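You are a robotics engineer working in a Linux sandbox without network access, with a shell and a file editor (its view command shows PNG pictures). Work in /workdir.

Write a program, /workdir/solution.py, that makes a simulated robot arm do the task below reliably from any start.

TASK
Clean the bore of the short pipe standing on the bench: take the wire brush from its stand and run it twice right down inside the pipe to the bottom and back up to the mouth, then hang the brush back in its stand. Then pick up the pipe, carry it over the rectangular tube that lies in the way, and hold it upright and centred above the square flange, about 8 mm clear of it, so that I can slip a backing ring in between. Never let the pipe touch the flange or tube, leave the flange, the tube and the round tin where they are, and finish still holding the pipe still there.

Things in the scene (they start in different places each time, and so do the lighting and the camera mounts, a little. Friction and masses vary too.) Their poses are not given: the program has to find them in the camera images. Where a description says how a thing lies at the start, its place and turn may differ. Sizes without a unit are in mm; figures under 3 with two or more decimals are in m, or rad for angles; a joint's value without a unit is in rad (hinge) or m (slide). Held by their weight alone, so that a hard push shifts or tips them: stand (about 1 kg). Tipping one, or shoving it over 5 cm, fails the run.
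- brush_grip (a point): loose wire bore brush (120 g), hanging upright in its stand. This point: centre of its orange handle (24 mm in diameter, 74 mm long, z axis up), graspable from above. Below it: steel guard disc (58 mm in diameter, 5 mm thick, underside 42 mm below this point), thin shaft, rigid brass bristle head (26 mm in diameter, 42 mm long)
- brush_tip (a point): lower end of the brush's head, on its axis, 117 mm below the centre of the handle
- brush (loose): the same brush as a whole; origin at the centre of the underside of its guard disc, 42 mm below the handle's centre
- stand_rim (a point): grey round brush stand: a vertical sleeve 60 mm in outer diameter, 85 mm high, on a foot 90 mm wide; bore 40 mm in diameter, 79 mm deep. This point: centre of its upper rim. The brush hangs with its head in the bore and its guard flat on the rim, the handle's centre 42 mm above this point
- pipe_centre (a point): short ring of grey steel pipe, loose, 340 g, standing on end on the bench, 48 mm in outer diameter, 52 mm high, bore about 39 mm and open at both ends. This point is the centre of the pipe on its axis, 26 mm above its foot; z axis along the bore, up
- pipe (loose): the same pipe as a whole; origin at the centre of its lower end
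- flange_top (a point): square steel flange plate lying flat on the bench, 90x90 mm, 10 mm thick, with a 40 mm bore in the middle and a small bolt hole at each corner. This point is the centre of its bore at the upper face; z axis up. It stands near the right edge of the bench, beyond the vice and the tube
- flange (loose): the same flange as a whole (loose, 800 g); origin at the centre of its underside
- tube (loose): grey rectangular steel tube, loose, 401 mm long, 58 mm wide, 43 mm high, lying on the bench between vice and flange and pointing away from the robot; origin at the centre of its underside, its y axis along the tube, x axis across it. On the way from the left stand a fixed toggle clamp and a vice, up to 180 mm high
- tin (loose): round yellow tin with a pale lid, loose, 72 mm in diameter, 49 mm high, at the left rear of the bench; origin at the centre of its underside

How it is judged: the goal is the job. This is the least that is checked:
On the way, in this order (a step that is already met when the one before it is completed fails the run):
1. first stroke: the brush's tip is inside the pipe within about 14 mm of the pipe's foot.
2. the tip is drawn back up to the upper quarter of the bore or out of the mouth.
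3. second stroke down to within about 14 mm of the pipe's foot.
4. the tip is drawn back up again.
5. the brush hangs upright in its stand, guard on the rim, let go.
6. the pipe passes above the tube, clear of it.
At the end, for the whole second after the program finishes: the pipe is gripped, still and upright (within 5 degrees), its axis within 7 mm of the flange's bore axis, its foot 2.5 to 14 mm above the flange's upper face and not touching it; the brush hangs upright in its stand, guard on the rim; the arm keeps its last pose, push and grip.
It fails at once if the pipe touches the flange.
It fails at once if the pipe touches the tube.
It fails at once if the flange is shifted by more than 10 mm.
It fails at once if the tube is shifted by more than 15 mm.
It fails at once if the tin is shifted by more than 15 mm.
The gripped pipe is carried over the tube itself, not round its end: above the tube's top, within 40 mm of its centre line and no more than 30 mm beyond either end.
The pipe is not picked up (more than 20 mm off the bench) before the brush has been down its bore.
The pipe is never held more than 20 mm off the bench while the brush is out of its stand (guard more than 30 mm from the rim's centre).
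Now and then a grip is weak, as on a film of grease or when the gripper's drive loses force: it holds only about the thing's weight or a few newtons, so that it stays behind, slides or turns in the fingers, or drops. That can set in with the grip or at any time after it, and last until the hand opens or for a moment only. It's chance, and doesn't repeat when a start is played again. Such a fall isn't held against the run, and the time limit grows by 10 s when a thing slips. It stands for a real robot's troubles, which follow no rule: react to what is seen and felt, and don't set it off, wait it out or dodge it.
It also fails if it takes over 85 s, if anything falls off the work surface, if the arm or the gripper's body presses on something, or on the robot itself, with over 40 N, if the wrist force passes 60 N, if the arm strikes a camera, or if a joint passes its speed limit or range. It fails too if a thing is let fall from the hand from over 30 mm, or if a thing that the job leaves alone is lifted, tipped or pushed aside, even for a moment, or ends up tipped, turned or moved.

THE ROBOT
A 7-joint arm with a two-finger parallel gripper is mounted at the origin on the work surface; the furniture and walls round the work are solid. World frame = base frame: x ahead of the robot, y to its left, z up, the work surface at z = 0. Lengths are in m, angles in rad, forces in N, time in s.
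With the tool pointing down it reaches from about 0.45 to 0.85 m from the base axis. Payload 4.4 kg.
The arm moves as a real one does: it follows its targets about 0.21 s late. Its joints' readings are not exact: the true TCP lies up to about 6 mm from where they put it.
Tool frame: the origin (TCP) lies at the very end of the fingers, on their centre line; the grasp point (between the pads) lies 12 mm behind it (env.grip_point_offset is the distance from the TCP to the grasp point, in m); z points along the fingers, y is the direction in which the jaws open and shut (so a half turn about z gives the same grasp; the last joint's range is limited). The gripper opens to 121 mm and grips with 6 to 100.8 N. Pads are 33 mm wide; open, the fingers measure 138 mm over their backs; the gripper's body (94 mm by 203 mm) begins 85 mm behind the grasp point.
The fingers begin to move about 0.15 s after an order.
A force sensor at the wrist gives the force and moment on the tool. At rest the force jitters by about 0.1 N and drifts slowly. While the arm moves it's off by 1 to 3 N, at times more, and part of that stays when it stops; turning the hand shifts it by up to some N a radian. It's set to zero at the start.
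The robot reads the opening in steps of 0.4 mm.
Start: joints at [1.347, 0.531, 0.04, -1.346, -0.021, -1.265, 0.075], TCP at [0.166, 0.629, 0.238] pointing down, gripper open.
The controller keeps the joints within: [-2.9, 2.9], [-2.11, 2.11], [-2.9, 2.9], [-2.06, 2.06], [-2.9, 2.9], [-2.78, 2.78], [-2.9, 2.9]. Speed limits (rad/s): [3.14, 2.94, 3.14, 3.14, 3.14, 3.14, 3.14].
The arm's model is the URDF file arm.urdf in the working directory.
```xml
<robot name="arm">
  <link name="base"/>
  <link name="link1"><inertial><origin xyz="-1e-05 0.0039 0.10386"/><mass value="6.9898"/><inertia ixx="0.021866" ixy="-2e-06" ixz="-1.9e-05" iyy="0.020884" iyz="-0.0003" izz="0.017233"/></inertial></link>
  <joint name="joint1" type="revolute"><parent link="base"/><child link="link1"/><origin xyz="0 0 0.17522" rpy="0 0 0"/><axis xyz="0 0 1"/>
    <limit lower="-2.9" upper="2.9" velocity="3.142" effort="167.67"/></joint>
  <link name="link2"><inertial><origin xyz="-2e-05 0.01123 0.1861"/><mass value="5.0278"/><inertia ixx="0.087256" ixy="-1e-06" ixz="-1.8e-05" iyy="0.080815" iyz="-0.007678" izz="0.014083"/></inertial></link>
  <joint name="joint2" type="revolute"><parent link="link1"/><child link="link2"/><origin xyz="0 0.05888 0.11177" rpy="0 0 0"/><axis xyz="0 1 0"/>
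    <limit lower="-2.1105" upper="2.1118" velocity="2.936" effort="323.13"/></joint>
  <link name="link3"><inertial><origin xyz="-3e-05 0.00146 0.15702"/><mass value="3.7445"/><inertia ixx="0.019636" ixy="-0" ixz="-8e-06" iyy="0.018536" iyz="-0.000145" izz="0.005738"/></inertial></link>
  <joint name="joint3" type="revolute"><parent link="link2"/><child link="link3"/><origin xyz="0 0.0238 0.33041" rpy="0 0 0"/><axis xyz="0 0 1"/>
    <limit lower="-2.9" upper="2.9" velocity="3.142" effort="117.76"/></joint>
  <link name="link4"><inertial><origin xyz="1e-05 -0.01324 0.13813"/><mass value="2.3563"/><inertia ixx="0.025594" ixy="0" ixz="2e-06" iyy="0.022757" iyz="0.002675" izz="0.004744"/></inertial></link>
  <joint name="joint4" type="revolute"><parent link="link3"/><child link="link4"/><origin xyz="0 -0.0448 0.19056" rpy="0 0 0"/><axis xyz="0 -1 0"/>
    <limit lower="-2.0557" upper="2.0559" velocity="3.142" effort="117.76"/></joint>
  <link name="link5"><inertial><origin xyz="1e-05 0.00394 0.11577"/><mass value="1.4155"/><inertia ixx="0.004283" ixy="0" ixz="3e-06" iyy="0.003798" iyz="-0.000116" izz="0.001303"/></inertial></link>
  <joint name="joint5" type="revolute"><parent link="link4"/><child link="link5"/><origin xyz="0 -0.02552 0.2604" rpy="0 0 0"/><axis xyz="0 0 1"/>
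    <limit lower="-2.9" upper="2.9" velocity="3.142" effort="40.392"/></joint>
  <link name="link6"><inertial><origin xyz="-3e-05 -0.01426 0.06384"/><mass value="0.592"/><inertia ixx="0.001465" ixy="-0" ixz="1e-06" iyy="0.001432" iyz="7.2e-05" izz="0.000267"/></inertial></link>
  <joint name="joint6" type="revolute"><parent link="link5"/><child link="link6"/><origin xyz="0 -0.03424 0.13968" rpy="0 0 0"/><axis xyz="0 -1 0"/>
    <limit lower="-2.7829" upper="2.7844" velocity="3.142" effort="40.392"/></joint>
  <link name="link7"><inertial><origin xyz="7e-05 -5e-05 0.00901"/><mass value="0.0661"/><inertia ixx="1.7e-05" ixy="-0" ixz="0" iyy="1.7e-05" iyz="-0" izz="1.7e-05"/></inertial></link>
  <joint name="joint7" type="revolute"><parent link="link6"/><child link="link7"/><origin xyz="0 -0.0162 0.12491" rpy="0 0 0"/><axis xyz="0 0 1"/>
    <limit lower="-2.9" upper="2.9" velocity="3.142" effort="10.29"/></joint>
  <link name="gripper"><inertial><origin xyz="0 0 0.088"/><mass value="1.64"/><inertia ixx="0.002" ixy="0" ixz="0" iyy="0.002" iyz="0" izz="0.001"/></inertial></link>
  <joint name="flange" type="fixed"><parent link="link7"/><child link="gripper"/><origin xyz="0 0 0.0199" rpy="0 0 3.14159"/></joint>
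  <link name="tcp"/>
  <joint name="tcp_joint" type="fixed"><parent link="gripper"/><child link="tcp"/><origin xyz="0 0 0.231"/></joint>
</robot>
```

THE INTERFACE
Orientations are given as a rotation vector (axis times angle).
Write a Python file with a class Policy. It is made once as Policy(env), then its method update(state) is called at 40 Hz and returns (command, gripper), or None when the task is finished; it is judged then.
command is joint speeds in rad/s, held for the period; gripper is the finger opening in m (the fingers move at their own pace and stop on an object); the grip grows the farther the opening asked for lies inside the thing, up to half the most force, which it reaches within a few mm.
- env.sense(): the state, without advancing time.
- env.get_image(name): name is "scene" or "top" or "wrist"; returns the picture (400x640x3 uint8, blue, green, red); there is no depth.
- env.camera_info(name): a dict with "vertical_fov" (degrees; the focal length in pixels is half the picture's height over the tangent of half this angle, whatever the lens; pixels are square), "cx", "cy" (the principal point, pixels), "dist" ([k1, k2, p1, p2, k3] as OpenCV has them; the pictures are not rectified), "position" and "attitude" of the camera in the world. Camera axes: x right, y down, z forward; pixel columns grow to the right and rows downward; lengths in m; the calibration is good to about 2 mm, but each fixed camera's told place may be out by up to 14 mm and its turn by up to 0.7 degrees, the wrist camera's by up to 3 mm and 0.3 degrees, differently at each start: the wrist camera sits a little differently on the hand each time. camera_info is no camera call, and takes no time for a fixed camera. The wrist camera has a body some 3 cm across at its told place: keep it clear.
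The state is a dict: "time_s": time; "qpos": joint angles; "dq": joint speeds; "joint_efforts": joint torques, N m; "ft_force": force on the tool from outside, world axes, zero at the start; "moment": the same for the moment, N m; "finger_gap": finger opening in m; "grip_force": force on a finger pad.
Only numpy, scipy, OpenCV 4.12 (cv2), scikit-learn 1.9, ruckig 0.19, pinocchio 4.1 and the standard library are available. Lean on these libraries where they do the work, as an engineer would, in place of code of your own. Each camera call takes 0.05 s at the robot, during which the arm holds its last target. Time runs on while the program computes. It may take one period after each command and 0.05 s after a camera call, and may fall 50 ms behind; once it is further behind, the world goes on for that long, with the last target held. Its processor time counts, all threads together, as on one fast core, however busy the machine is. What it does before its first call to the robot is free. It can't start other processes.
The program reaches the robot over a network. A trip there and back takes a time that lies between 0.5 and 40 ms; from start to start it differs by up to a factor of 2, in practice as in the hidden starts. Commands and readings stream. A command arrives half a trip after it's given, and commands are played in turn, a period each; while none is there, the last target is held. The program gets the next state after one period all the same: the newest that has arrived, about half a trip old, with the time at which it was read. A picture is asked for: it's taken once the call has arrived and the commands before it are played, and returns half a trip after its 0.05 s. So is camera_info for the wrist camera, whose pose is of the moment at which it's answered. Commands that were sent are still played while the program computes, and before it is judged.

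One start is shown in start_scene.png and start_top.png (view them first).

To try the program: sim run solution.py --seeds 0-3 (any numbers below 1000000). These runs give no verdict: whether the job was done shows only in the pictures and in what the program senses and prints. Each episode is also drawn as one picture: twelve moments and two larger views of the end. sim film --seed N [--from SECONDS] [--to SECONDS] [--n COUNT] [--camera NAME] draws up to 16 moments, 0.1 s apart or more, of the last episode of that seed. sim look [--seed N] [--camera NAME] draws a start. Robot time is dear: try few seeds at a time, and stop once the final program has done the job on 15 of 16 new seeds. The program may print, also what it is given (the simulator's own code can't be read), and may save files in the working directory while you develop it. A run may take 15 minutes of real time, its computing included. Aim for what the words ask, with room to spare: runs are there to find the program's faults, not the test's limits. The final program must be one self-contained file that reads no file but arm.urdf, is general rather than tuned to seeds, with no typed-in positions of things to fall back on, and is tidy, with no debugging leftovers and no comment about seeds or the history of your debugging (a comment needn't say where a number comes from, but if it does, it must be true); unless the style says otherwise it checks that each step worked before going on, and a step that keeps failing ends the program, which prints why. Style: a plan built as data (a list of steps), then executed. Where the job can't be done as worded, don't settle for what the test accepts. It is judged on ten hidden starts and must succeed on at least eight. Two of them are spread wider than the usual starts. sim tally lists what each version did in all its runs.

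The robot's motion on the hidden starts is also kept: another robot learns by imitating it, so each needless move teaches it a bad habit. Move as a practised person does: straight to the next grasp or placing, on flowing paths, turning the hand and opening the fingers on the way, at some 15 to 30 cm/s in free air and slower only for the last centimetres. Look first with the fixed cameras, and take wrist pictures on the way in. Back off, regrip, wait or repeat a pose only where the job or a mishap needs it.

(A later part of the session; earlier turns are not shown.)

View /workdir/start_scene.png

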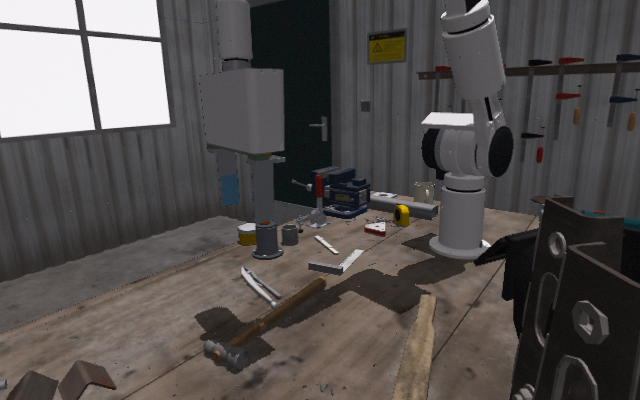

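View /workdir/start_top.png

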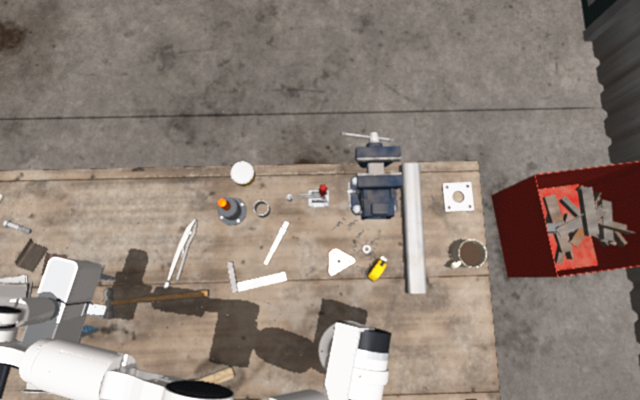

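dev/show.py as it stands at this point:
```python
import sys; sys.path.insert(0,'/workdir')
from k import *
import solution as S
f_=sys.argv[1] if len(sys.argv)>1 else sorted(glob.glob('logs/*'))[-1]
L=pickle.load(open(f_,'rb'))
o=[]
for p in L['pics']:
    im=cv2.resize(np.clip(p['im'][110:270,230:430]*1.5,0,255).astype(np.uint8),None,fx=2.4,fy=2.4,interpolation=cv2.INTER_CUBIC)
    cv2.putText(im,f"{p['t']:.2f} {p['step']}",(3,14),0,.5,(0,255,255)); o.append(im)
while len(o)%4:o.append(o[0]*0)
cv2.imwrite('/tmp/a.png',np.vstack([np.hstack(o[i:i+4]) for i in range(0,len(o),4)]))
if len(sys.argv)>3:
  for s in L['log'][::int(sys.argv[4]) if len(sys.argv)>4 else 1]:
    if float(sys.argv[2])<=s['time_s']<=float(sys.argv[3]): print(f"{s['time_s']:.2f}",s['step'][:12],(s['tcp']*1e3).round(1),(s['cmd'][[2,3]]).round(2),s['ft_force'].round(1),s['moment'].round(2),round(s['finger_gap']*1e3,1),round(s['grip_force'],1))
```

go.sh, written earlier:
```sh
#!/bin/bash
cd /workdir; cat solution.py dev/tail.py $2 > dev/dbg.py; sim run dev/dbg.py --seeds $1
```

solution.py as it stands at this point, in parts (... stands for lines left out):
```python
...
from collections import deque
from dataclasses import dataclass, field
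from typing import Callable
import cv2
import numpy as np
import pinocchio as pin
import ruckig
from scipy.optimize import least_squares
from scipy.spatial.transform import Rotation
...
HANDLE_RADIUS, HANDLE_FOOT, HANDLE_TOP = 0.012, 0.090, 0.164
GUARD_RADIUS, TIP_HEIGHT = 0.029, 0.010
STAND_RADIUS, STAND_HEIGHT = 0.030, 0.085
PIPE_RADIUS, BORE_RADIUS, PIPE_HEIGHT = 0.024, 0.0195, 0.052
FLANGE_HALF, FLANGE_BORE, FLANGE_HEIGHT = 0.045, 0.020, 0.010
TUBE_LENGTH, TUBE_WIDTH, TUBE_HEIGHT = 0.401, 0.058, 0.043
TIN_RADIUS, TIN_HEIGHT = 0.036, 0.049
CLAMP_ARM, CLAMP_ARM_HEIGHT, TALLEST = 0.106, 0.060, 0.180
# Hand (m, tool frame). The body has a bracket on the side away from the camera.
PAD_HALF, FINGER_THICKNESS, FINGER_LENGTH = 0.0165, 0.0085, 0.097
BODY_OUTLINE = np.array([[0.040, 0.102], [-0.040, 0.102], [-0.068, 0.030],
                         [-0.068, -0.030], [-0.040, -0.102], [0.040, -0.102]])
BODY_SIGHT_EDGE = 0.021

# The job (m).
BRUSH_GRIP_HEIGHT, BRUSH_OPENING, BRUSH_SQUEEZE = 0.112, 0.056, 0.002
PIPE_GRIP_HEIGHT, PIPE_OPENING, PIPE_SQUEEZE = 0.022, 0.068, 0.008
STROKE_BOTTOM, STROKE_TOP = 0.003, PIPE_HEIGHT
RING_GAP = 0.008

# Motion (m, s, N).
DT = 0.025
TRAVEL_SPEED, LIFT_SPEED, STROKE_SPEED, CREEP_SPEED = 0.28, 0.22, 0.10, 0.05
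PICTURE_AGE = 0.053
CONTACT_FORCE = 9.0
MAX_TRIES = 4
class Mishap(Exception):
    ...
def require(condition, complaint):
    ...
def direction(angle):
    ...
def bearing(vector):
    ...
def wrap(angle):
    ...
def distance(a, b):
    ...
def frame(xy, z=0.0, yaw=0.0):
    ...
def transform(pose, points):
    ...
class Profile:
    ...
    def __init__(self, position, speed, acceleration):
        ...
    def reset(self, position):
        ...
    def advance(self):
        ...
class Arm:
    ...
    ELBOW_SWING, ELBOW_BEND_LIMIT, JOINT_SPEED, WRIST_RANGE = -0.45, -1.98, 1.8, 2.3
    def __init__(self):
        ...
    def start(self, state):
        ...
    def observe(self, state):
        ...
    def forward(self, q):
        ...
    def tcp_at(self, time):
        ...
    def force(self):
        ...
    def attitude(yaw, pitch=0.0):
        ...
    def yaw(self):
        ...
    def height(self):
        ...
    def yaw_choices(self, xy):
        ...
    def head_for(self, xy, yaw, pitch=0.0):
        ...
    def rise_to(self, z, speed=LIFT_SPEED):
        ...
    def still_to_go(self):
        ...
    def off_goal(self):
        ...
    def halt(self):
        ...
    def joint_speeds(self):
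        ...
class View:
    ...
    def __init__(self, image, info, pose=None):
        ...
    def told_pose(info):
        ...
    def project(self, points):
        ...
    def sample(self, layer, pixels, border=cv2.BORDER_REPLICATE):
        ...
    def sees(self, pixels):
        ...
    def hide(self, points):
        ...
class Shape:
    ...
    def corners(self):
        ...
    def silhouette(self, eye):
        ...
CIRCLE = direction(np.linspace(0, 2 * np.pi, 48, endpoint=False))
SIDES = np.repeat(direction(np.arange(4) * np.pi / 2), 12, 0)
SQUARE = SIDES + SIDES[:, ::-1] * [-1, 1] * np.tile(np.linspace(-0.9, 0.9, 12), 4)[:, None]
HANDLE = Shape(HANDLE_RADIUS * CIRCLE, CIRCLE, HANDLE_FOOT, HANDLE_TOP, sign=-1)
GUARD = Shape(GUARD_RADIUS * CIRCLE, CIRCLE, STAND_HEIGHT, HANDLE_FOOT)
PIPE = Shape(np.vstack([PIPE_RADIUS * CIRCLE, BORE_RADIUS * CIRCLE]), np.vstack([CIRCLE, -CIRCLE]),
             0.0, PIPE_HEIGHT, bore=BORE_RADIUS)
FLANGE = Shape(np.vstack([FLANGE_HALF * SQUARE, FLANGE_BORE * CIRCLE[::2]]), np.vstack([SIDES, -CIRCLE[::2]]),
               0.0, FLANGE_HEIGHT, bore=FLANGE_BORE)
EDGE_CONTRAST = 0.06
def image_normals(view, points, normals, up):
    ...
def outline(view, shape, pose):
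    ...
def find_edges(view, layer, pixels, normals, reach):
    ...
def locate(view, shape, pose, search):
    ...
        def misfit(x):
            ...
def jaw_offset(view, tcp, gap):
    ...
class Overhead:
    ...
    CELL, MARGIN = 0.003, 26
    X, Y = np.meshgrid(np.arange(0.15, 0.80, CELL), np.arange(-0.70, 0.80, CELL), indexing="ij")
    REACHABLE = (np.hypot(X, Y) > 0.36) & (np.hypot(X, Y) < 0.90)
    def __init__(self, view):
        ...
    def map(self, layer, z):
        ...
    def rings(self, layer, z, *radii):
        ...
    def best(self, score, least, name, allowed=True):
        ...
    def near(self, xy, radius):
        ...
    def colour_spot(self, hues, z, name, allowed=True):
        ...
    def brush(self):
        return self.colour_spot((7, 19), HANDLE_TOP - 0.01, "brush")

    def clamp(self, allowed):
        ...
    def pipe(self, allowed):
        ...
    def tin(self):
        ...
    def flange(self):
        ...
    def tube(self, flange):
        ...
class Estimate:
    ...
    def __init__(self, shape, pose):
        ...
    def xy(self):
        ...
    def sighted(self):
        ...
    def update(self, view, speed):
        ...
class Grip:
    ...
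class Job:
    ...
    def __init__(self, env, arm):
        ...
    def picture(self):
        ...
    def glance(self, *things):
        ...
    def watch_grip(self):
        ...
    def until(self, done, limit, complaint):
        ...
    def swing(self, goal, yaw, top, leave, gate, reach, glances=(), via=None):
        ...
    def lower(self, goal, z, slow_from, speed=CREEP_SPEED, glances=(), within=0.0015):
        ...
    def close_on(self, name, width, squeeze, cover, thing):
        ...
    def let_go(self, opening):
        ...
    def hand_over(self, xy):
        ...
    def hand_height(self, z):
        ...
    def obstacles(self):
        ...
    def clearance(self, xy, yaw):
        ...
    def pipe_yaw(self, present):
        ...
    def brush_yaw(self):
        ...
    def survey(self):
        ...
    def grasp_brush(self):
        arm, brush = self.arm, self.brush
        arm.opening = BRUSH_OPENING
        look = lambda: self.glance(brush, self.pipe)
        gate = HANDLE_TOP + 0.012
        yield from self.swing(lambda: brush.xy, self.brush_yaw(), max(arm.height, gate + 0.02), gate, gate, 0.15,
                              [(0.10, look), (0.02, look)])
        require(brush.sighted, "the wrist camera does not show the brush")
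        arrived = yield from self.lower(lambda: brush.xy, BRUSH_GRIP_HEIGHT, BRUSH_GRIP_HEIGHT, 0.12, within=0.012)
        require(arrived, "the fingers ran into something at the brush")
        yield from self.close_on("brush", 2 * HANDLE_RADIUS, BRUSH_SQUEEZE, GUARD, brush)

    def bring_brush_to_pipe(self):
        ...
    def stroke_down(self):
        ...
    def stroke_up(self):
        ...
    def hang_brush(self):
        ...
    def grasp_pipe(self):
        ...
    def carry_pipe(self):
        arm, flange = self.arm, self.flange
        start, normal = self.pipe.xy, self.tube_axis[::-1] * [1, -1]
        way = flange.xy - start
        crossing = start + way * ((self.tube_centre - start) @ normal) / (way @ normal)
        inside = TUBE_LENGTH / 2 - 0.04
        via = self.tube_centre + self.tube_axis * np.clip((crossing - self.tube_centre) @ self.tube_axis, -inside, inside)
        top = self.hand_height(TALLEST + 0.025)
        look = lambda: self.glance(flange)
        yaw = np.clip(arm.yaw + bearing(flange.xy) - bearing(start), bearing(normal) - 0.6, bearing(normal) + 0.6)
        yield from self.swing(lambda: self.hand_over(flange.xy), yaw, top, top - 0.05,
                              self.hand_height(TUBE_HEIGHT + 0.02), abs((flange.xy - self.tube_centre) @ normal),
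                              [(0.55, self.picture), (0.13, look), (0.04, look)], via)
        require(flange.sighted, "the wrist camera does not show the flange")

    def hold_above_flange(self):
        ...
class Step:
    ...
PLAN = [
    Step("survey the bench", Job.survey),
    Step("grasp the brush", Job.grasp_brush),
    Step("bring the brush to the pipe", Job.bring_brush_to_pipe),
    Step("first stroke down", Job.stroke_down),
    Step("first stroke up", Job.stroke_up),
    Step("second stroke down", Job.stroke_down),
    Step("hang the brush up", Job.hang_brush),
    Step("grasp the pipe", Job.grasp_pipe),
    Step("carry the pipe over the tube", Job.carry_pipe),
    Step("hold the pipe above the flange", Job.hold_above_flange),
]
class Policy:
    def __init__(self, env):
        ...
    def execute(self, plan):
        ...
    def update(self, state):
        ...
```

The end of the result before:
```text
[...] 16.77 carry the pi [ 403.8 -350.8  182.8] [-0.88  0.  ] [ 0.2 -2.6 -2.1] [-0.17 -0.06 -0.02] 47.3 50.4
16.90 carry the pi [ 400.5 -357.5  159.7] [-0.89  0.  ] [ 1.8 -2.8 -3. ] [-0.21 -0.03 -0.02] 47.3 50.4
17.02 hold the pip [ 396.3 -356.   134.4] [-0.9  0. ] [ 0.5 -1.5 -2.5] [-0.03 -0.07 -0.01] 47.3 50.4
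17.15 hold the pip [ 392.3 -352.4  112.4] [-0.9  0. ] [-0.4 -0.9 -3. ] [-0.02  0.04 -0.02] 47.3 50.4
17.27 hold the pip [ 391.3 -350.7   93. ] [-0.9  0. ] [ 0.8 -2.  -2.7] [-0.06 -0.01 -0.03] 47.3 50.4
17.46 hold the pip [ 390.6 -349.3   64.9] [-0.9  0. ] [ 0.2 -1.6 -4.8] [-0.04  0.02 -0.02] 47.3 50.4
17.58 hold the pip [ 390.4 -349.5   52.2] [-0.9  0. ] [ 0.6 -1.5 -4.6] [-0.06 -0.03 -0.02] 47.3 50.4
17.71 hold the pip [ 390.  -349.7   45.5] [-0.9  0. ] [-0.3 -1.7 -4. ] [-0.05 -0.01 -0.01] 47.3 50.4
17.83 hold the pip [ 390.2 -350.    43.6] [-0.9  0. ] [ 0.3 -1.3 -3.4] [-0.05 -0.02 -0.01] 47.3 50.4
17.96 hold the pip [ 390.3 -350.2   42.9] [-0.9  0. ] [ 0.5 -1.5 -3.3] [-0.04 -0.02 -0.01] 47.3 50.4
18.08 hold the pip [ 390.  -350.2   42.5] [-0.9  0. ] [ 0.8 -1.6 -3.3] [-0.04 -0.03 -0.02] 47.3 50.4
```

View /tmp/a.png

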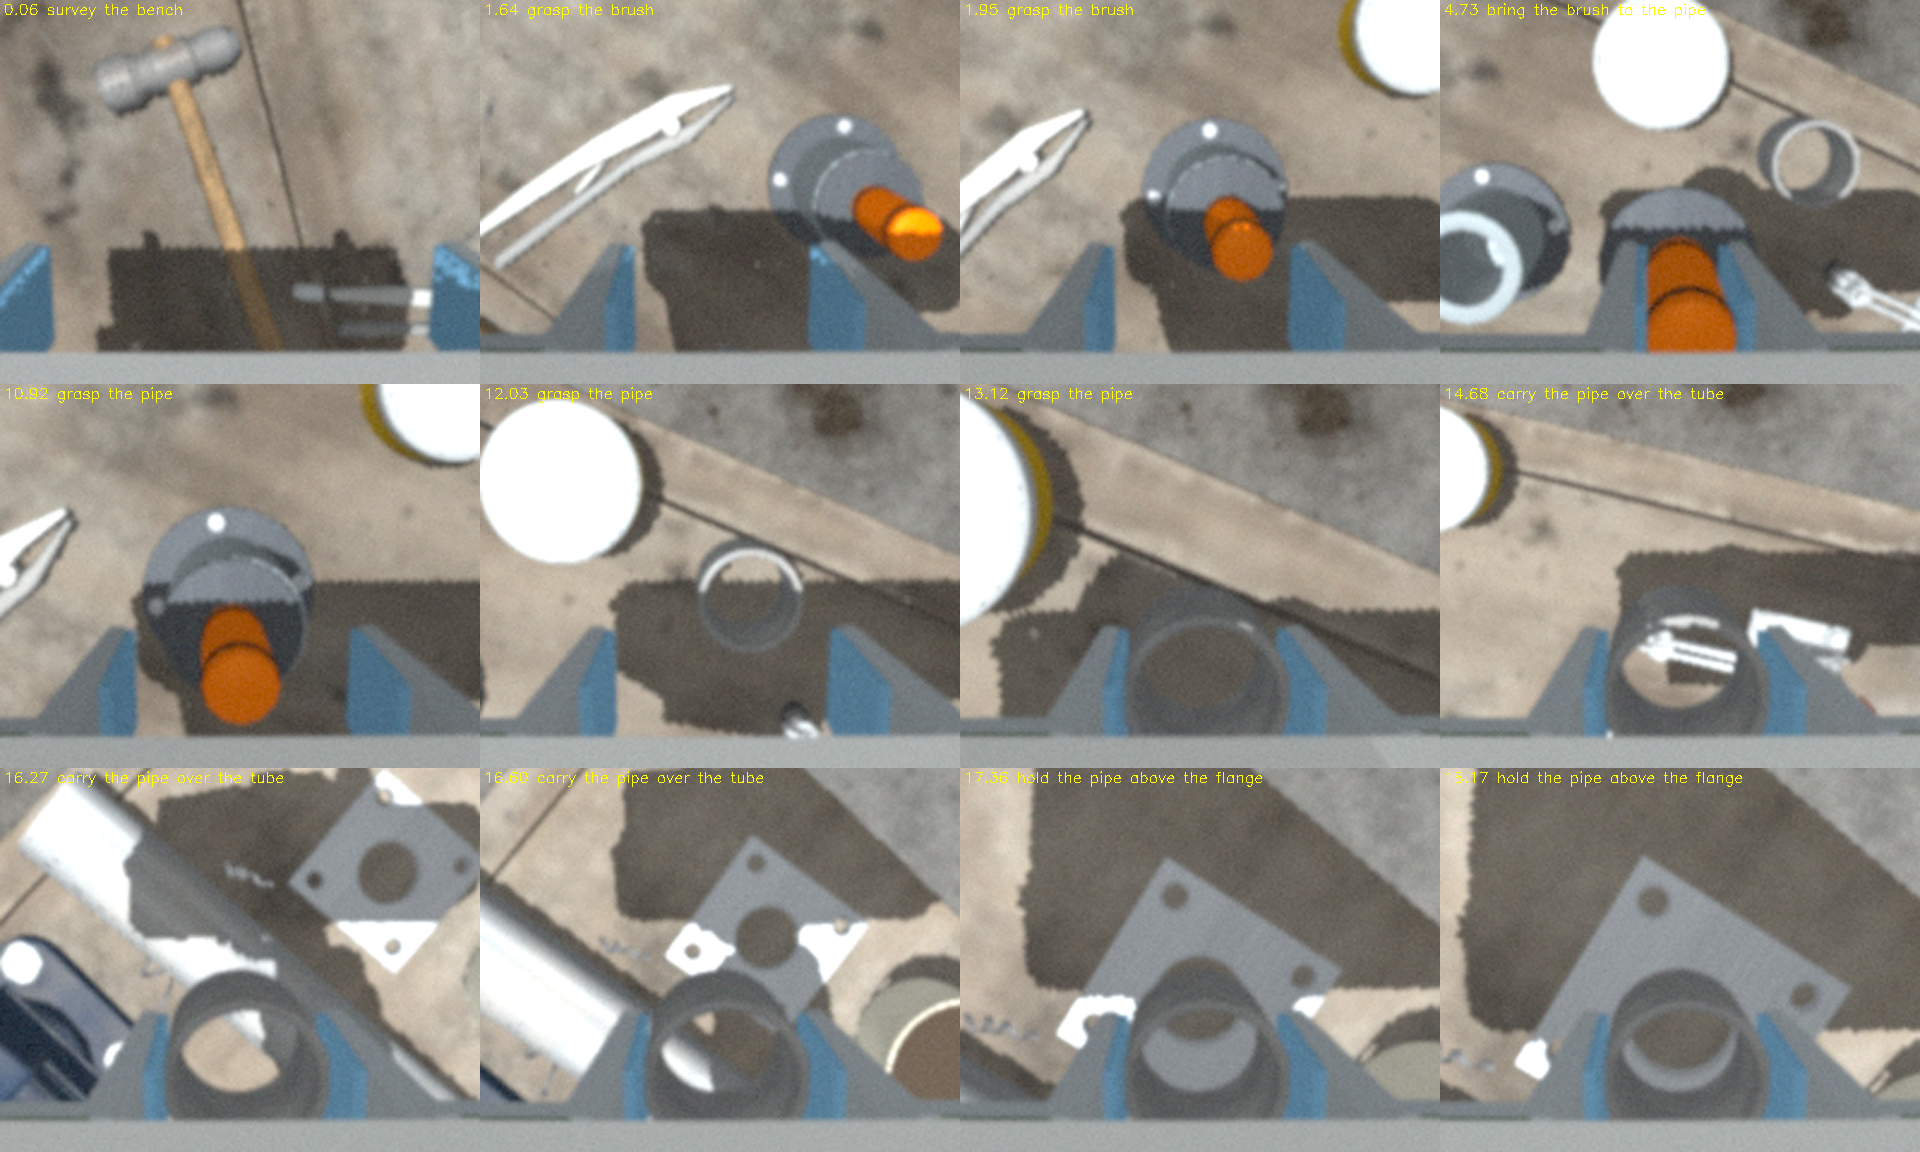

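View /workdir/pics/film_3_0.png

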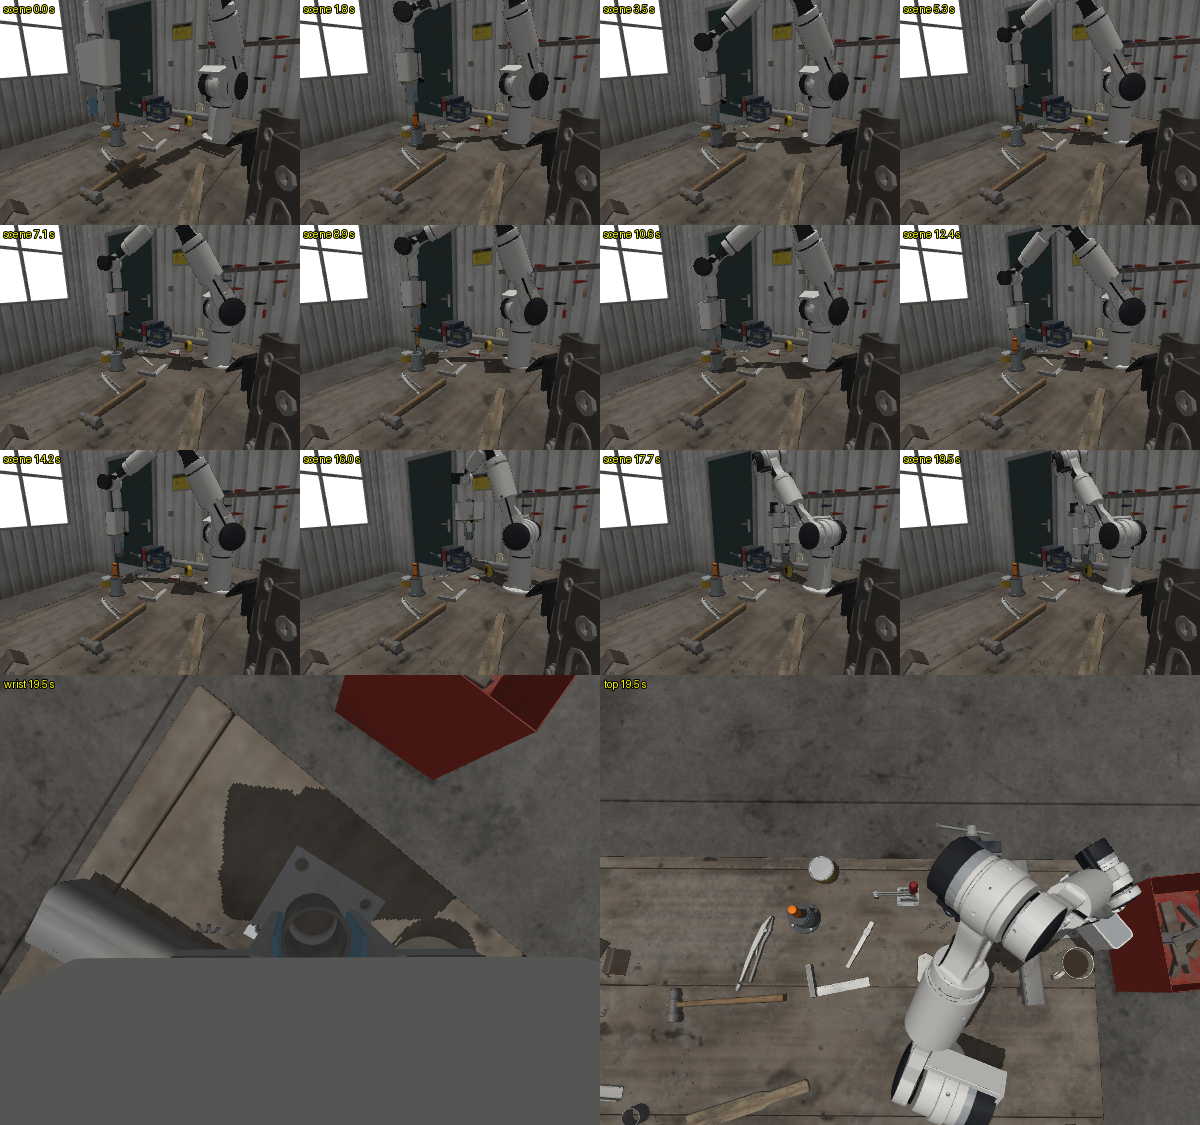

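```bash
cd /workdir; python3 - <<'E'
s=open('solution.py').read()
s=s.replace("[(0.10, look), (0.02, look)]","[(0.20, look), (0.03, look)]").replace("(0.13, look), (0.04, look)]","(0.19, look), (0.06, look)]")
s=s.replace("0.112, 0.056, 0.002","0.112, 0.056, 0.0009").replace("(7, 19), HANDLE_TOP","(6, 21), HANDLE_TOP")
open('solution.py','w').write(s)
E
cat > dev/touch.py <<'E'
def touchdown(job):
    arm=job.arm
    for _ in range(12): yield
    z0=arm.tcp.translation[2]; f0=arm.force(); arm.rise_to(z0-0.016,0.008); t=arm.time
    while arm.force()[2]-f0[2]<2.0 and arm.time<t+2.5: yield
    print(f'TRUE GAP {(z0-arm.tcp.translation[2])*1e3:.1f} mm; moment {arm.state["moment"]}')
    arm.rise_to(z0,0.05)
    for _ in range(12): yield
PLAN.append(Step('dev touchdown',touchdown))
E
dev/go.sh 1-6 dev/touch.py; sim tally
```

```text
seed 1: ran (22.01 s, 0.12 s of it while the program computed)
  peaks (forces smoothed over 0.04 s; joint_speed as a share of its limit): {'wrist_N': 12.44, 'joint_speed': 0.23}
  printed:
    0.00 survey the bench
    0.27 grasp the brush
       1.20 HANDLE [308. 319.] share 0.00 v 0.28
       1.20 PIPE [505.2 410.7] share 0.85 v 0.28
       1.88 HANDLE [351.1 342.9] share 0.46 v 0.23
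       1.88 PIPE [504.3 410.8] share 0.93 v 0.23
    3.41 bring the brush to the pipe
       4.77 PIPE [504.4 410. ] share 0.91 v 0.27
    5.02 first stroke down
    5.97 first stroke up
    6.77 second stroke down
    7.64 hang the brush up
    10.34 grasp the pipe
       10.90 HANDLE [351.2 344.4] share 0.65 v 0.17
       11.97 PIPE [506.4 410.9] share 0.99 v 0.23
    13.09 carry the pipe over the tube
       16.77 FLANGE [ 447.3 -384.9] share 0.98 v 0.28
       17.32 FLANGE [ 447.4 -384.7] share 0.92 v 0.29
    17.45 hold the pipe above the flange
       17.99 FLANGE [ 448.  -387.3] share 0.49 v 0.21
       18.82 FLANGE [ 448.  -387.6] share 0.51 v 0.00
    18.77 dev touchdown
    TRUE GAP 8.3 mm; moment [ 0.04471371 -0.00914234 -0.01094024]
    /workdir/dev/logs/17992174994.pkl
seed 2: ran (14.78 s, 0.1 s of it while the program computed)
  peaks (forces smoothed over 0.04 s; joint_speed as a share of its limit): {'wrist_N': 8.61, 'joint_speed': 0.49}
  printed:
    0.00 survey the bench
    0.23 grasp the brush
       1.37 HANDLE [393.4 334.2] share 0.00 v 0.28
       1.37 PIPE [438.7 234. ] share 0.35 v 0.28
       2.04 HANDLE [363.1 308.2] share 0.96 v 0.24
       2.04 PIPE [437. 238.] share 0.95 v 0.24
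    3.49 bring the brush to the pipe
       4.49 PIPE [436.8 238.3] share 0.99 v 0.13
    4.79 first stroke down
    5.92 first stroke up
    6.72 second stroke down
    7.57 hang the brush up
    9.94 grasp the pipe
       10.50 HANDLE [363.  308.4] share 0.60 v 0.17
       11.65 PIPE [437.9 238.7] share 0.98 v 0.10
    12.93 carry the pipe over the tube
    Giving up at 'carry the pipe over the tube': the pipe slipped out of the fingers
    /workdir/dev/logs/17992175315.pkl
seed 3: ran (21.77 s, 0.07 s of it while the program computed)
  peaks (forces smoothed over 0.04 s; joint_speed as a share of its limit): {'wrist_N': 8.62, 'joint_speed': 0.21}
  printed:
    0.00 survey the bench
    0.22 grasp the brush
       1.50 HANDLE [368. 241.] share 0.00 v 0.28
       1.50 PIPE [366.2 399.6] share 0.64 v 0.28
       2.18 HANDLE [402.6 296. ] share 0.96 v 0.23
       2.18 PIPE [365.1 400.4] share 0.88 v 0.23
    3.63 bring the brush to the pipe
       4.75 PIPE [365.2 400.3] share 0.97 v 0.18
    5.05 first stroke down
    6.10 first stroke up
    6.90 second stroke down
    7.78 hang the brush up
    10.28 grasp the pipe
       10.83 HANDLE [401.5 295. ] share 0.56 v 0.17
       11.72 PIPE [366.7 398.5] share 0.96 v 0.16
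    12.89 carry the pipe over the tube
       16.61 FLANGE [ 500.4 -363.9] share 1.00 v 0.28
       17.04 FLANGE [ 501.3 -361.7] share 1.00 v 0.26
    17.27 hold the pipe above the flange
       17.77 FLANGE [ 501.6 -363.9] share 0.42 v 0.21
       18.59 FLANGE [ 501.6 -364.5] share 0.43 v 0.00
    18.52 dev touchdown
    TRUE GAP 8.2 mm; moment [ 0.10290641 -0.0096484  -0.00455123]
    /workdir/dev/logs/17992175053.pkl
seed 4: ran (21.94 s, 0.21 s of it while the program computed)
  peaks (forces smoothed over 0.04 s; joint_speed as a share of its limit): {'wrist_N': 11.01, 'joint_speed': 0.33}
  printed:
    0.00 survey the bench
    0.29 grasp the brush
       1.50 HANDLE [431. 316.] share 0.00 v 0.28
       1.50 PIPE [341.9 362.5] share 0.00 v 0.28
       2.17 HANDLE [482.8 365.4] share 0.52 v 0.25
       2.17 PIPE [345.5 340.2] share 0.99 v 0.25
    3.70 bring the brush to the pipe
       4.96 PIPE [346.5 339.7] share 0.94 v 0.24
    5.26 first stroke down
    6.21 first stroke up
    7.01 second stroke down
    7.86 hang the brush up
    10.51 grasp the pipe
       11.06 HANDLE [481.9 365.8] share 0.65 v 0.18
       12.04 PIPE [345.6 339.7] share 0.98 v 0.20
    13.14 carry the pipe over the tube
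       16.77 FLANGE [ 472.7 -367.2] share 1.00 v 0.27
       17.33 FLANGE [ 473.3 -370.5] share 1.00 v 0.31
    17.48 hold the pipe above the flange
       17.88 FLANGE [ 473.6 -371.1] share 0.51 v 0.21
       18.72 FLANGE [ 473.7 -371.8] share 0.48 v 0.00
    18.66 dev touchdown
    TRUE GAP 8.6 mm; moment [ 0.19069816 -0.0873425  -0.01540688]
    /workdir/dev/logs/17992175023.pkl
seed 5: ran (22.74 s, 0.13 s of it while the program computed)
  peaks (forces smoothed over 0.04 s; joint_speed as a share of its limit): {'wrist_N': 13.59, 'joint_speed': 0.21}
  printed:
    0.00 survey the bench
    0.28 grasp the brush
       1.73 HANDLE [463. 270.] share 0.00 v 0.28
       1.73 PIPE [493.9 429.5] share 0.96 v 0.28
       2.45 HANDLE [419.1 233.8] share 1.00 v 0.21
       2.45 PIPE [494.4 429.3] share 0.94 v 0.21
    3.83 bring the brush to the pipe
       5.33 PIPE [494.8 429.2] share 0.83 v 0.28
    5.58 first stroke down
    6.53 first stroke up
    7.33 second stroke down
    8.21 hang the brush up
    11.03 grasp the pipe
       11.59 HANDLE [418.7 234.1] share 0.60 v 0.17
       12.82 PIPE [495.4 429.5] share 0.96 v 0.25
    13.90 carry the pipe over the tube
       17.52 FLANGE [ 471.1 -343.7] share 1.00 v 0.28
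       18.03 FLANGE [ 471.5 -343.8] share 0.96 v 0.28
    18.18 hold the pipe above the flange
       18.72 FLANGE [ 471.8 -345.8] share 0.44 v 0.21
       19.56 FLANGE [ 472.  -346.4] share 0.41 v 0.00
    19.49 dev touchdown
    TRUE GAP 8.3 mm; moment [ 0.02008079 -0.00723169 -0.06312388]
    /workdir/dev/logs/17992175641.pkl
seed 6: ran (22.47 s, 0.17 s of it while the program computed)
  peaks (forces smoothed over 0.04 s; joint_speed as a share of its limit): {'wrist_N': 10.45, 'joint_speed': 0.57}
  printed:
    0.00 survey the bench
    0.26 grasp the brush
       1.42 HANDLE [389. 343.] share 0.00 v 0.25
       1.42 PIPE [347. 217.] share 0.00 v 0.25
       2.15 HANDLE [427.6 386.2] share 0.77 v 0.23
       2.15 PIPE [381.2 256.4] share 0.92 v 0.23
    3.58 bring the brush to the pipe
       4.82 PIPE [381.7 256. ] share 0.78 v 0.24
    5.07 first stroke down
    6.04 first stroke up
    6.84 second stroke down
    7.72 hang the brush up
    10.34 grasp the pipe
       10.90 HANDLE [428.6 386.2] share 0.60 v 0.18
       11.88 PIPE [382.  258.8] share 0.83 v 0.19
    13.01 carry the pipe over the tube
       17.14 FLANGE [ 492.5 -326. ] share 0.98 v 0.17
       17.70 FLANGE [ 494.2 -323.2] share 0.92 v 0.26
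    17.90 hold the pipe above the flange
       18.43 FLANGE [ 494.4 -325.2] share 0.48 v 0.21
       19.24 FLANGE [ 494.6 -325.7] share 0.50 v 0.00
    19.18 dev touchdown
    TRUE GAP 8.6 mm; moment [-0.03085823  0.01133802  0.04372016]
    /workdir/dev/logs/17992175671.pkl
seed 1 drawn, picture: /workdir/pics/film_9_1.png
seed 2 drawn, picture: /workdir/pics/film_9_2.png
seed 3 drawn, picture: /workdir/pics/film_9_3.png
seed 4 drawn, picture: /workdir/pics/film_9_4.png
seed 5 drawn, picture: /workdir/pics/film_9_5.png
seed 6 drawn, picture: /workdir/pics/film_9_6.png
6 run
version 1, dev/probe0.py: 1 runs, on seeds 0; peak wrist force 0 N, highest fall 0 mm, largest shift of a thing to be left alone 0 mm
version 2, dev/probe1.py: 1 runs, on seeds 0; peak wrist force 1 N, highest fall 0 mm, largest shift of a thing to be left alone 0 mm
version 3, dev/dbg.py: 1 runs, on seeds 0; peak wrist force 7 N, highest fall 0 mm, largest shift of a thing to be left alone 0 mm
version 4, dev/dbg.py: 6 runs, on seeds 1-6; peak wrist force 14 N, highest fall 0 mm, largest shift of a thing to be left alone 0 mm
The program as it stands hasn't run.
```

```bash
cd /workdir/dev; python3 show.py logs/17992175315.pkl 12.6 30 1; python3 show.py logs/17992175053.pkl 3.2 4.2 3; cd ..; sim film --seed 2 --from 12.8 --to 14.8 --camera wrist --n 12
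```

```text
12.60 grasp the pi [437.4 239.2  30. ] [1.65 0.  ] [-0.5 -0.7 -1.4] [0.01 0.02 0.  ] 68.0 0.0
12.62 grasp the pi [437.5 239.1  28.4] [1.65 0.  ] [-0.3 -0.8 -0.5] [ 0.01  0.02 -0.  ] 68.0 0.0
12.65 grasp the pi [437.5 239.1  27.2] [1.65 0.  ] [-0.  -0.4 -0.3] [0.   0.02 0.  ] 68.0 0.0
12.68 grasp the pi [437.6 239.1  26.3] [1.65 0.  ] [-0.1 -0.3 -0.2] [ 0.    0.01 -0.01] 68.0 0.0
12.70 grasp the pi [437.7 239.1  25.6] [1.65 0.  ] [ 0.1 -0.8  0.2] [ 0.02  0.01 -0.01] 68.0 0.0
12.72 grasp the pi [437.9 239.2  25.1] [1.65 0.  ] [ 0.7 -0.5  0. ] [ 0.01  0.01 -0.  ] 68.0 0.0
12.75 grasp the pi [438.  239.2  24.8] [1.65 0.  ] [ 0.4  0.  -0.1] [ 0.02  0.01 -0.  ] 68.0 0.0
12.78 grasp the pi [438.1 239.3  24.5] [1.65 0.  ] [ 0.3  0.3 -0.2] [ 0.01  0.02 -0.01] 66.9 0.0
12.80 grasp the pi [438.2 239.3  24.3] [1.65 0.  ] [ 0.2  0.3 -0.1] [ 0.01  0.01 -0.  ] 64.4 0.0
12.82 grasp the pi [438.2 239.3  24.1] [1.65 0.  ] [-0.1  0.   0.4] [ 0.02  0.01 -0.  ] 61.2 0.0
12.85 grasp the pi [438.3 239.4  24. ] [1.65 0.  ] [-0.2  0.1  0.4] [ 0.02  0.   -0.01] 57.6 0.0
12.88 grasp the pi [438.3 239.4  23.9] [1.65 0.  ] [-0.2  0.   0.2] [ 0.02  0.02 -0.  ] 54.1 0.0
12.90 grasp the pi [438.3 239.3  23.7] [1.65 0.  ] [-0.5 -0.   0.2] [ 0.02 -0.07 -0.01] 50.1 0.5
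12.93 carry the pi [438.5 239.3  23.7] [1.65 0.  ] [-0.7  0.5  6.9] [ 0.33 -0.06 -0.03] 47.3 50.6
13.01 carry the pi [438.5 239.3  23.7] [1.65 0.  ] [-0.7  0.5  8.9] [ 0.18  0.28 -0.01] 47.3 50.3
13.03 carry the pi [438.5 239.3  23.7] [1.65 0.  ] [-0.6  0.2  8.6] [ 0.15  0.28 -0.02] 47.3 50.3
13.06 carry the pi [438.5 239.3  23.7] [1.65 0.  ] [-0.7  0.2  8.7] [ 0.14  0.28 -0.01] 47.3 50.3
13.08 carry the pi [438.5 239.3  23.7] [1.65 0.  ] [-0.7  0.1  8.4] [ 0.14  0.27 -0.02] 47.3 50.3
13.11 carry the pi [438.5 239.3  23.6] [1.65 0.  ] [-0.1  0.8  3. ] [ 0.23  0.26 -0.01] 47.3 50.4
13.13 carry the pi [438.4 239.3  23.6] [1.65 0.  ] [-0.3  0.5  1.4] [ 0.14  0.14 -0.  ] 47.3 39.0
13.16 carry the pi [438.4 239.3  23.6] [1.65 0.  ] [-0.3  0.2  1.6] [ 0.1   0.11 -0.  ] 47.3 35.7
13.18 carry the pi [438.4 239.3  23.6] [1.65 0.  ] [-0.3  0.3  0.4] [ 0.14  0.12 -0.  ] 47.3 34.6
13.21 carry the pi [438.4 239.2  23.7] [1.65 0.  ] [ 0.1  0.2 -2.8] [0.08 0.06 0.  ] 47.3 34.3
13.23 carry the pi [438.3 238.9  24.1] [1.65 0.  ] [ 0.3  0.3 -4.1] [ 0.06 -0.05  0.  ] 47.3 34.2
13.26 carry the pi [438.  238.5  24.8] [1.65 0.  ] [ 0.4  1.2 -3.7] [ 0.05 -0.05  0.01] 47.3 34.1
13.28 carry the pi [437.6 238.   25.8] [1.65 0.  ] [ 0.6  0.6 -4.4] [-0.01 -0.01 -0.  ] 47.3 34.1
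13.31 carry the pi [437.1 237.5  27.3] [1.65 0.  ] [-0.   0.5 -4.8] [-0.02  0.04 -0.01] 47.3 34.1
13.33 carry the pi [436.8 237.1  29.4] [1.65 0.  ] [-0.2 -0.4 -5.2] [-0.03  0.06 -0.01] 47.3 34.1
13.36 carry the pi [436.7 236.9  31.9] [1.65 0.  ] [-0.1 -0.2 -5.1] [-0.02  0.05 -0.01] 47.3 34.1
13.38 carry the pi [436.7 236.8  35.1] [1.65 0.  ] [-0.1 -0.9 -5.3] [-0.01  0.06 -0.01] 47.3 34.1
13.41 carry the pi [436.8 236.9  38.7] [1.65 0.  ] [-0.5 -0.4 -5. ] [-0.02  0.09 -0.01] 46.9 34.1
13.43 carry the pi [436.9 237.1  42.7] [1.65 0.  ] [-0.5  0.2 -4.7] [-0.01  0.07 -0.  ] 46.9 34.1
13.46 carry the pi [437.2 237.4  47.1] [1.65 0.  ] [-0.7 -0.5 -0.3] [0.02 0.03 0.02] 46.2 33.4
13.48 carry the pi [437.5 237.7  51.9] [1.65 0.  ] [ 0.2 -0.2 -0.3] [0.   0.02 0.  ] 43.7 0.0
3.23 grasp the br [401.8 296.4 117.3] [1.3 0. ] [-0.2 -0.7 -1.4] [ 0.01  0.01 -0.  ] 55.8 0.0
3.31 grasp the br [402.2 296.3 114.9] [1.3 0. ] [-0.2 -0.4 -0.6] [-0.01  0.01  0.  ] 55.8 0.0
3.38 grasp the br [402.6 296.4 114. ] [1.3 0. ] [-0.4 -0.4 -0.7] [0.   0.01 0.  ] 50.5 0.0
3.46 grasp the br [402.9 296.4 113.6] [1.3 0. ] [-0.4 -0.3 -0.5] [0.01 0.   0.  ] 39.4 0.0
3.53 grasp the br [402.9 296.3 113.3] [1.3 0. ] [-0.1 -0.3 -0.4] [0.01 0.01 0.  ] 27.9 0.0
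3.61 grasp the br [403.1 296.3 113.1] [1.3 0. ] [-0.1 -0.5 -0.2] [-0.04 -0.08 -0.  ] 24.0 0.2
3.68 bring the br [403.1 296.2 113.1] [1.3 0. ] [-1.1  0.5  7.2] [0.23 0.4  0.02] 23.6 18.9
3.76 bring the br [403.1 296.2 113.1] [1.3 0. ] [-1.1  0.7  5.8] [0.24 0.33 0.01] 23.6 20.0
3.83 bring the br [403.1 296.2 113.1] [1.3 0. ] [-0.6  0.8  3.9] [ 0.24  0.25 -0.01] 23.6 20.0
3.91 bring the br [402.4 295.5 114. ] [1.3 0. ] [-0.2  0.4 -2.8] [0.01 0.02 0.  ] 23.6 19.5
3.98 bring the br [401.9 294.7 118.4] [1.3 0. ] [-0.2 -1.  -2.9] [-0.02  0.03 -0.01] 23.6 19.5
4.06 bring the br [402.1 294.9 127.5] [1.3 0. ] [ 0.2 -1.2 -2.1] [ 0.01  0.02 -0.01] 23.6 19.5
4.13 bring the br [402.5 295.5 140.2] [1.3 0. ] [ 0.6 -0.1 -2.7] [0.01 0.   0.01] 23.6 19.5
picture: /workdir/pics/part_0_2.png
```

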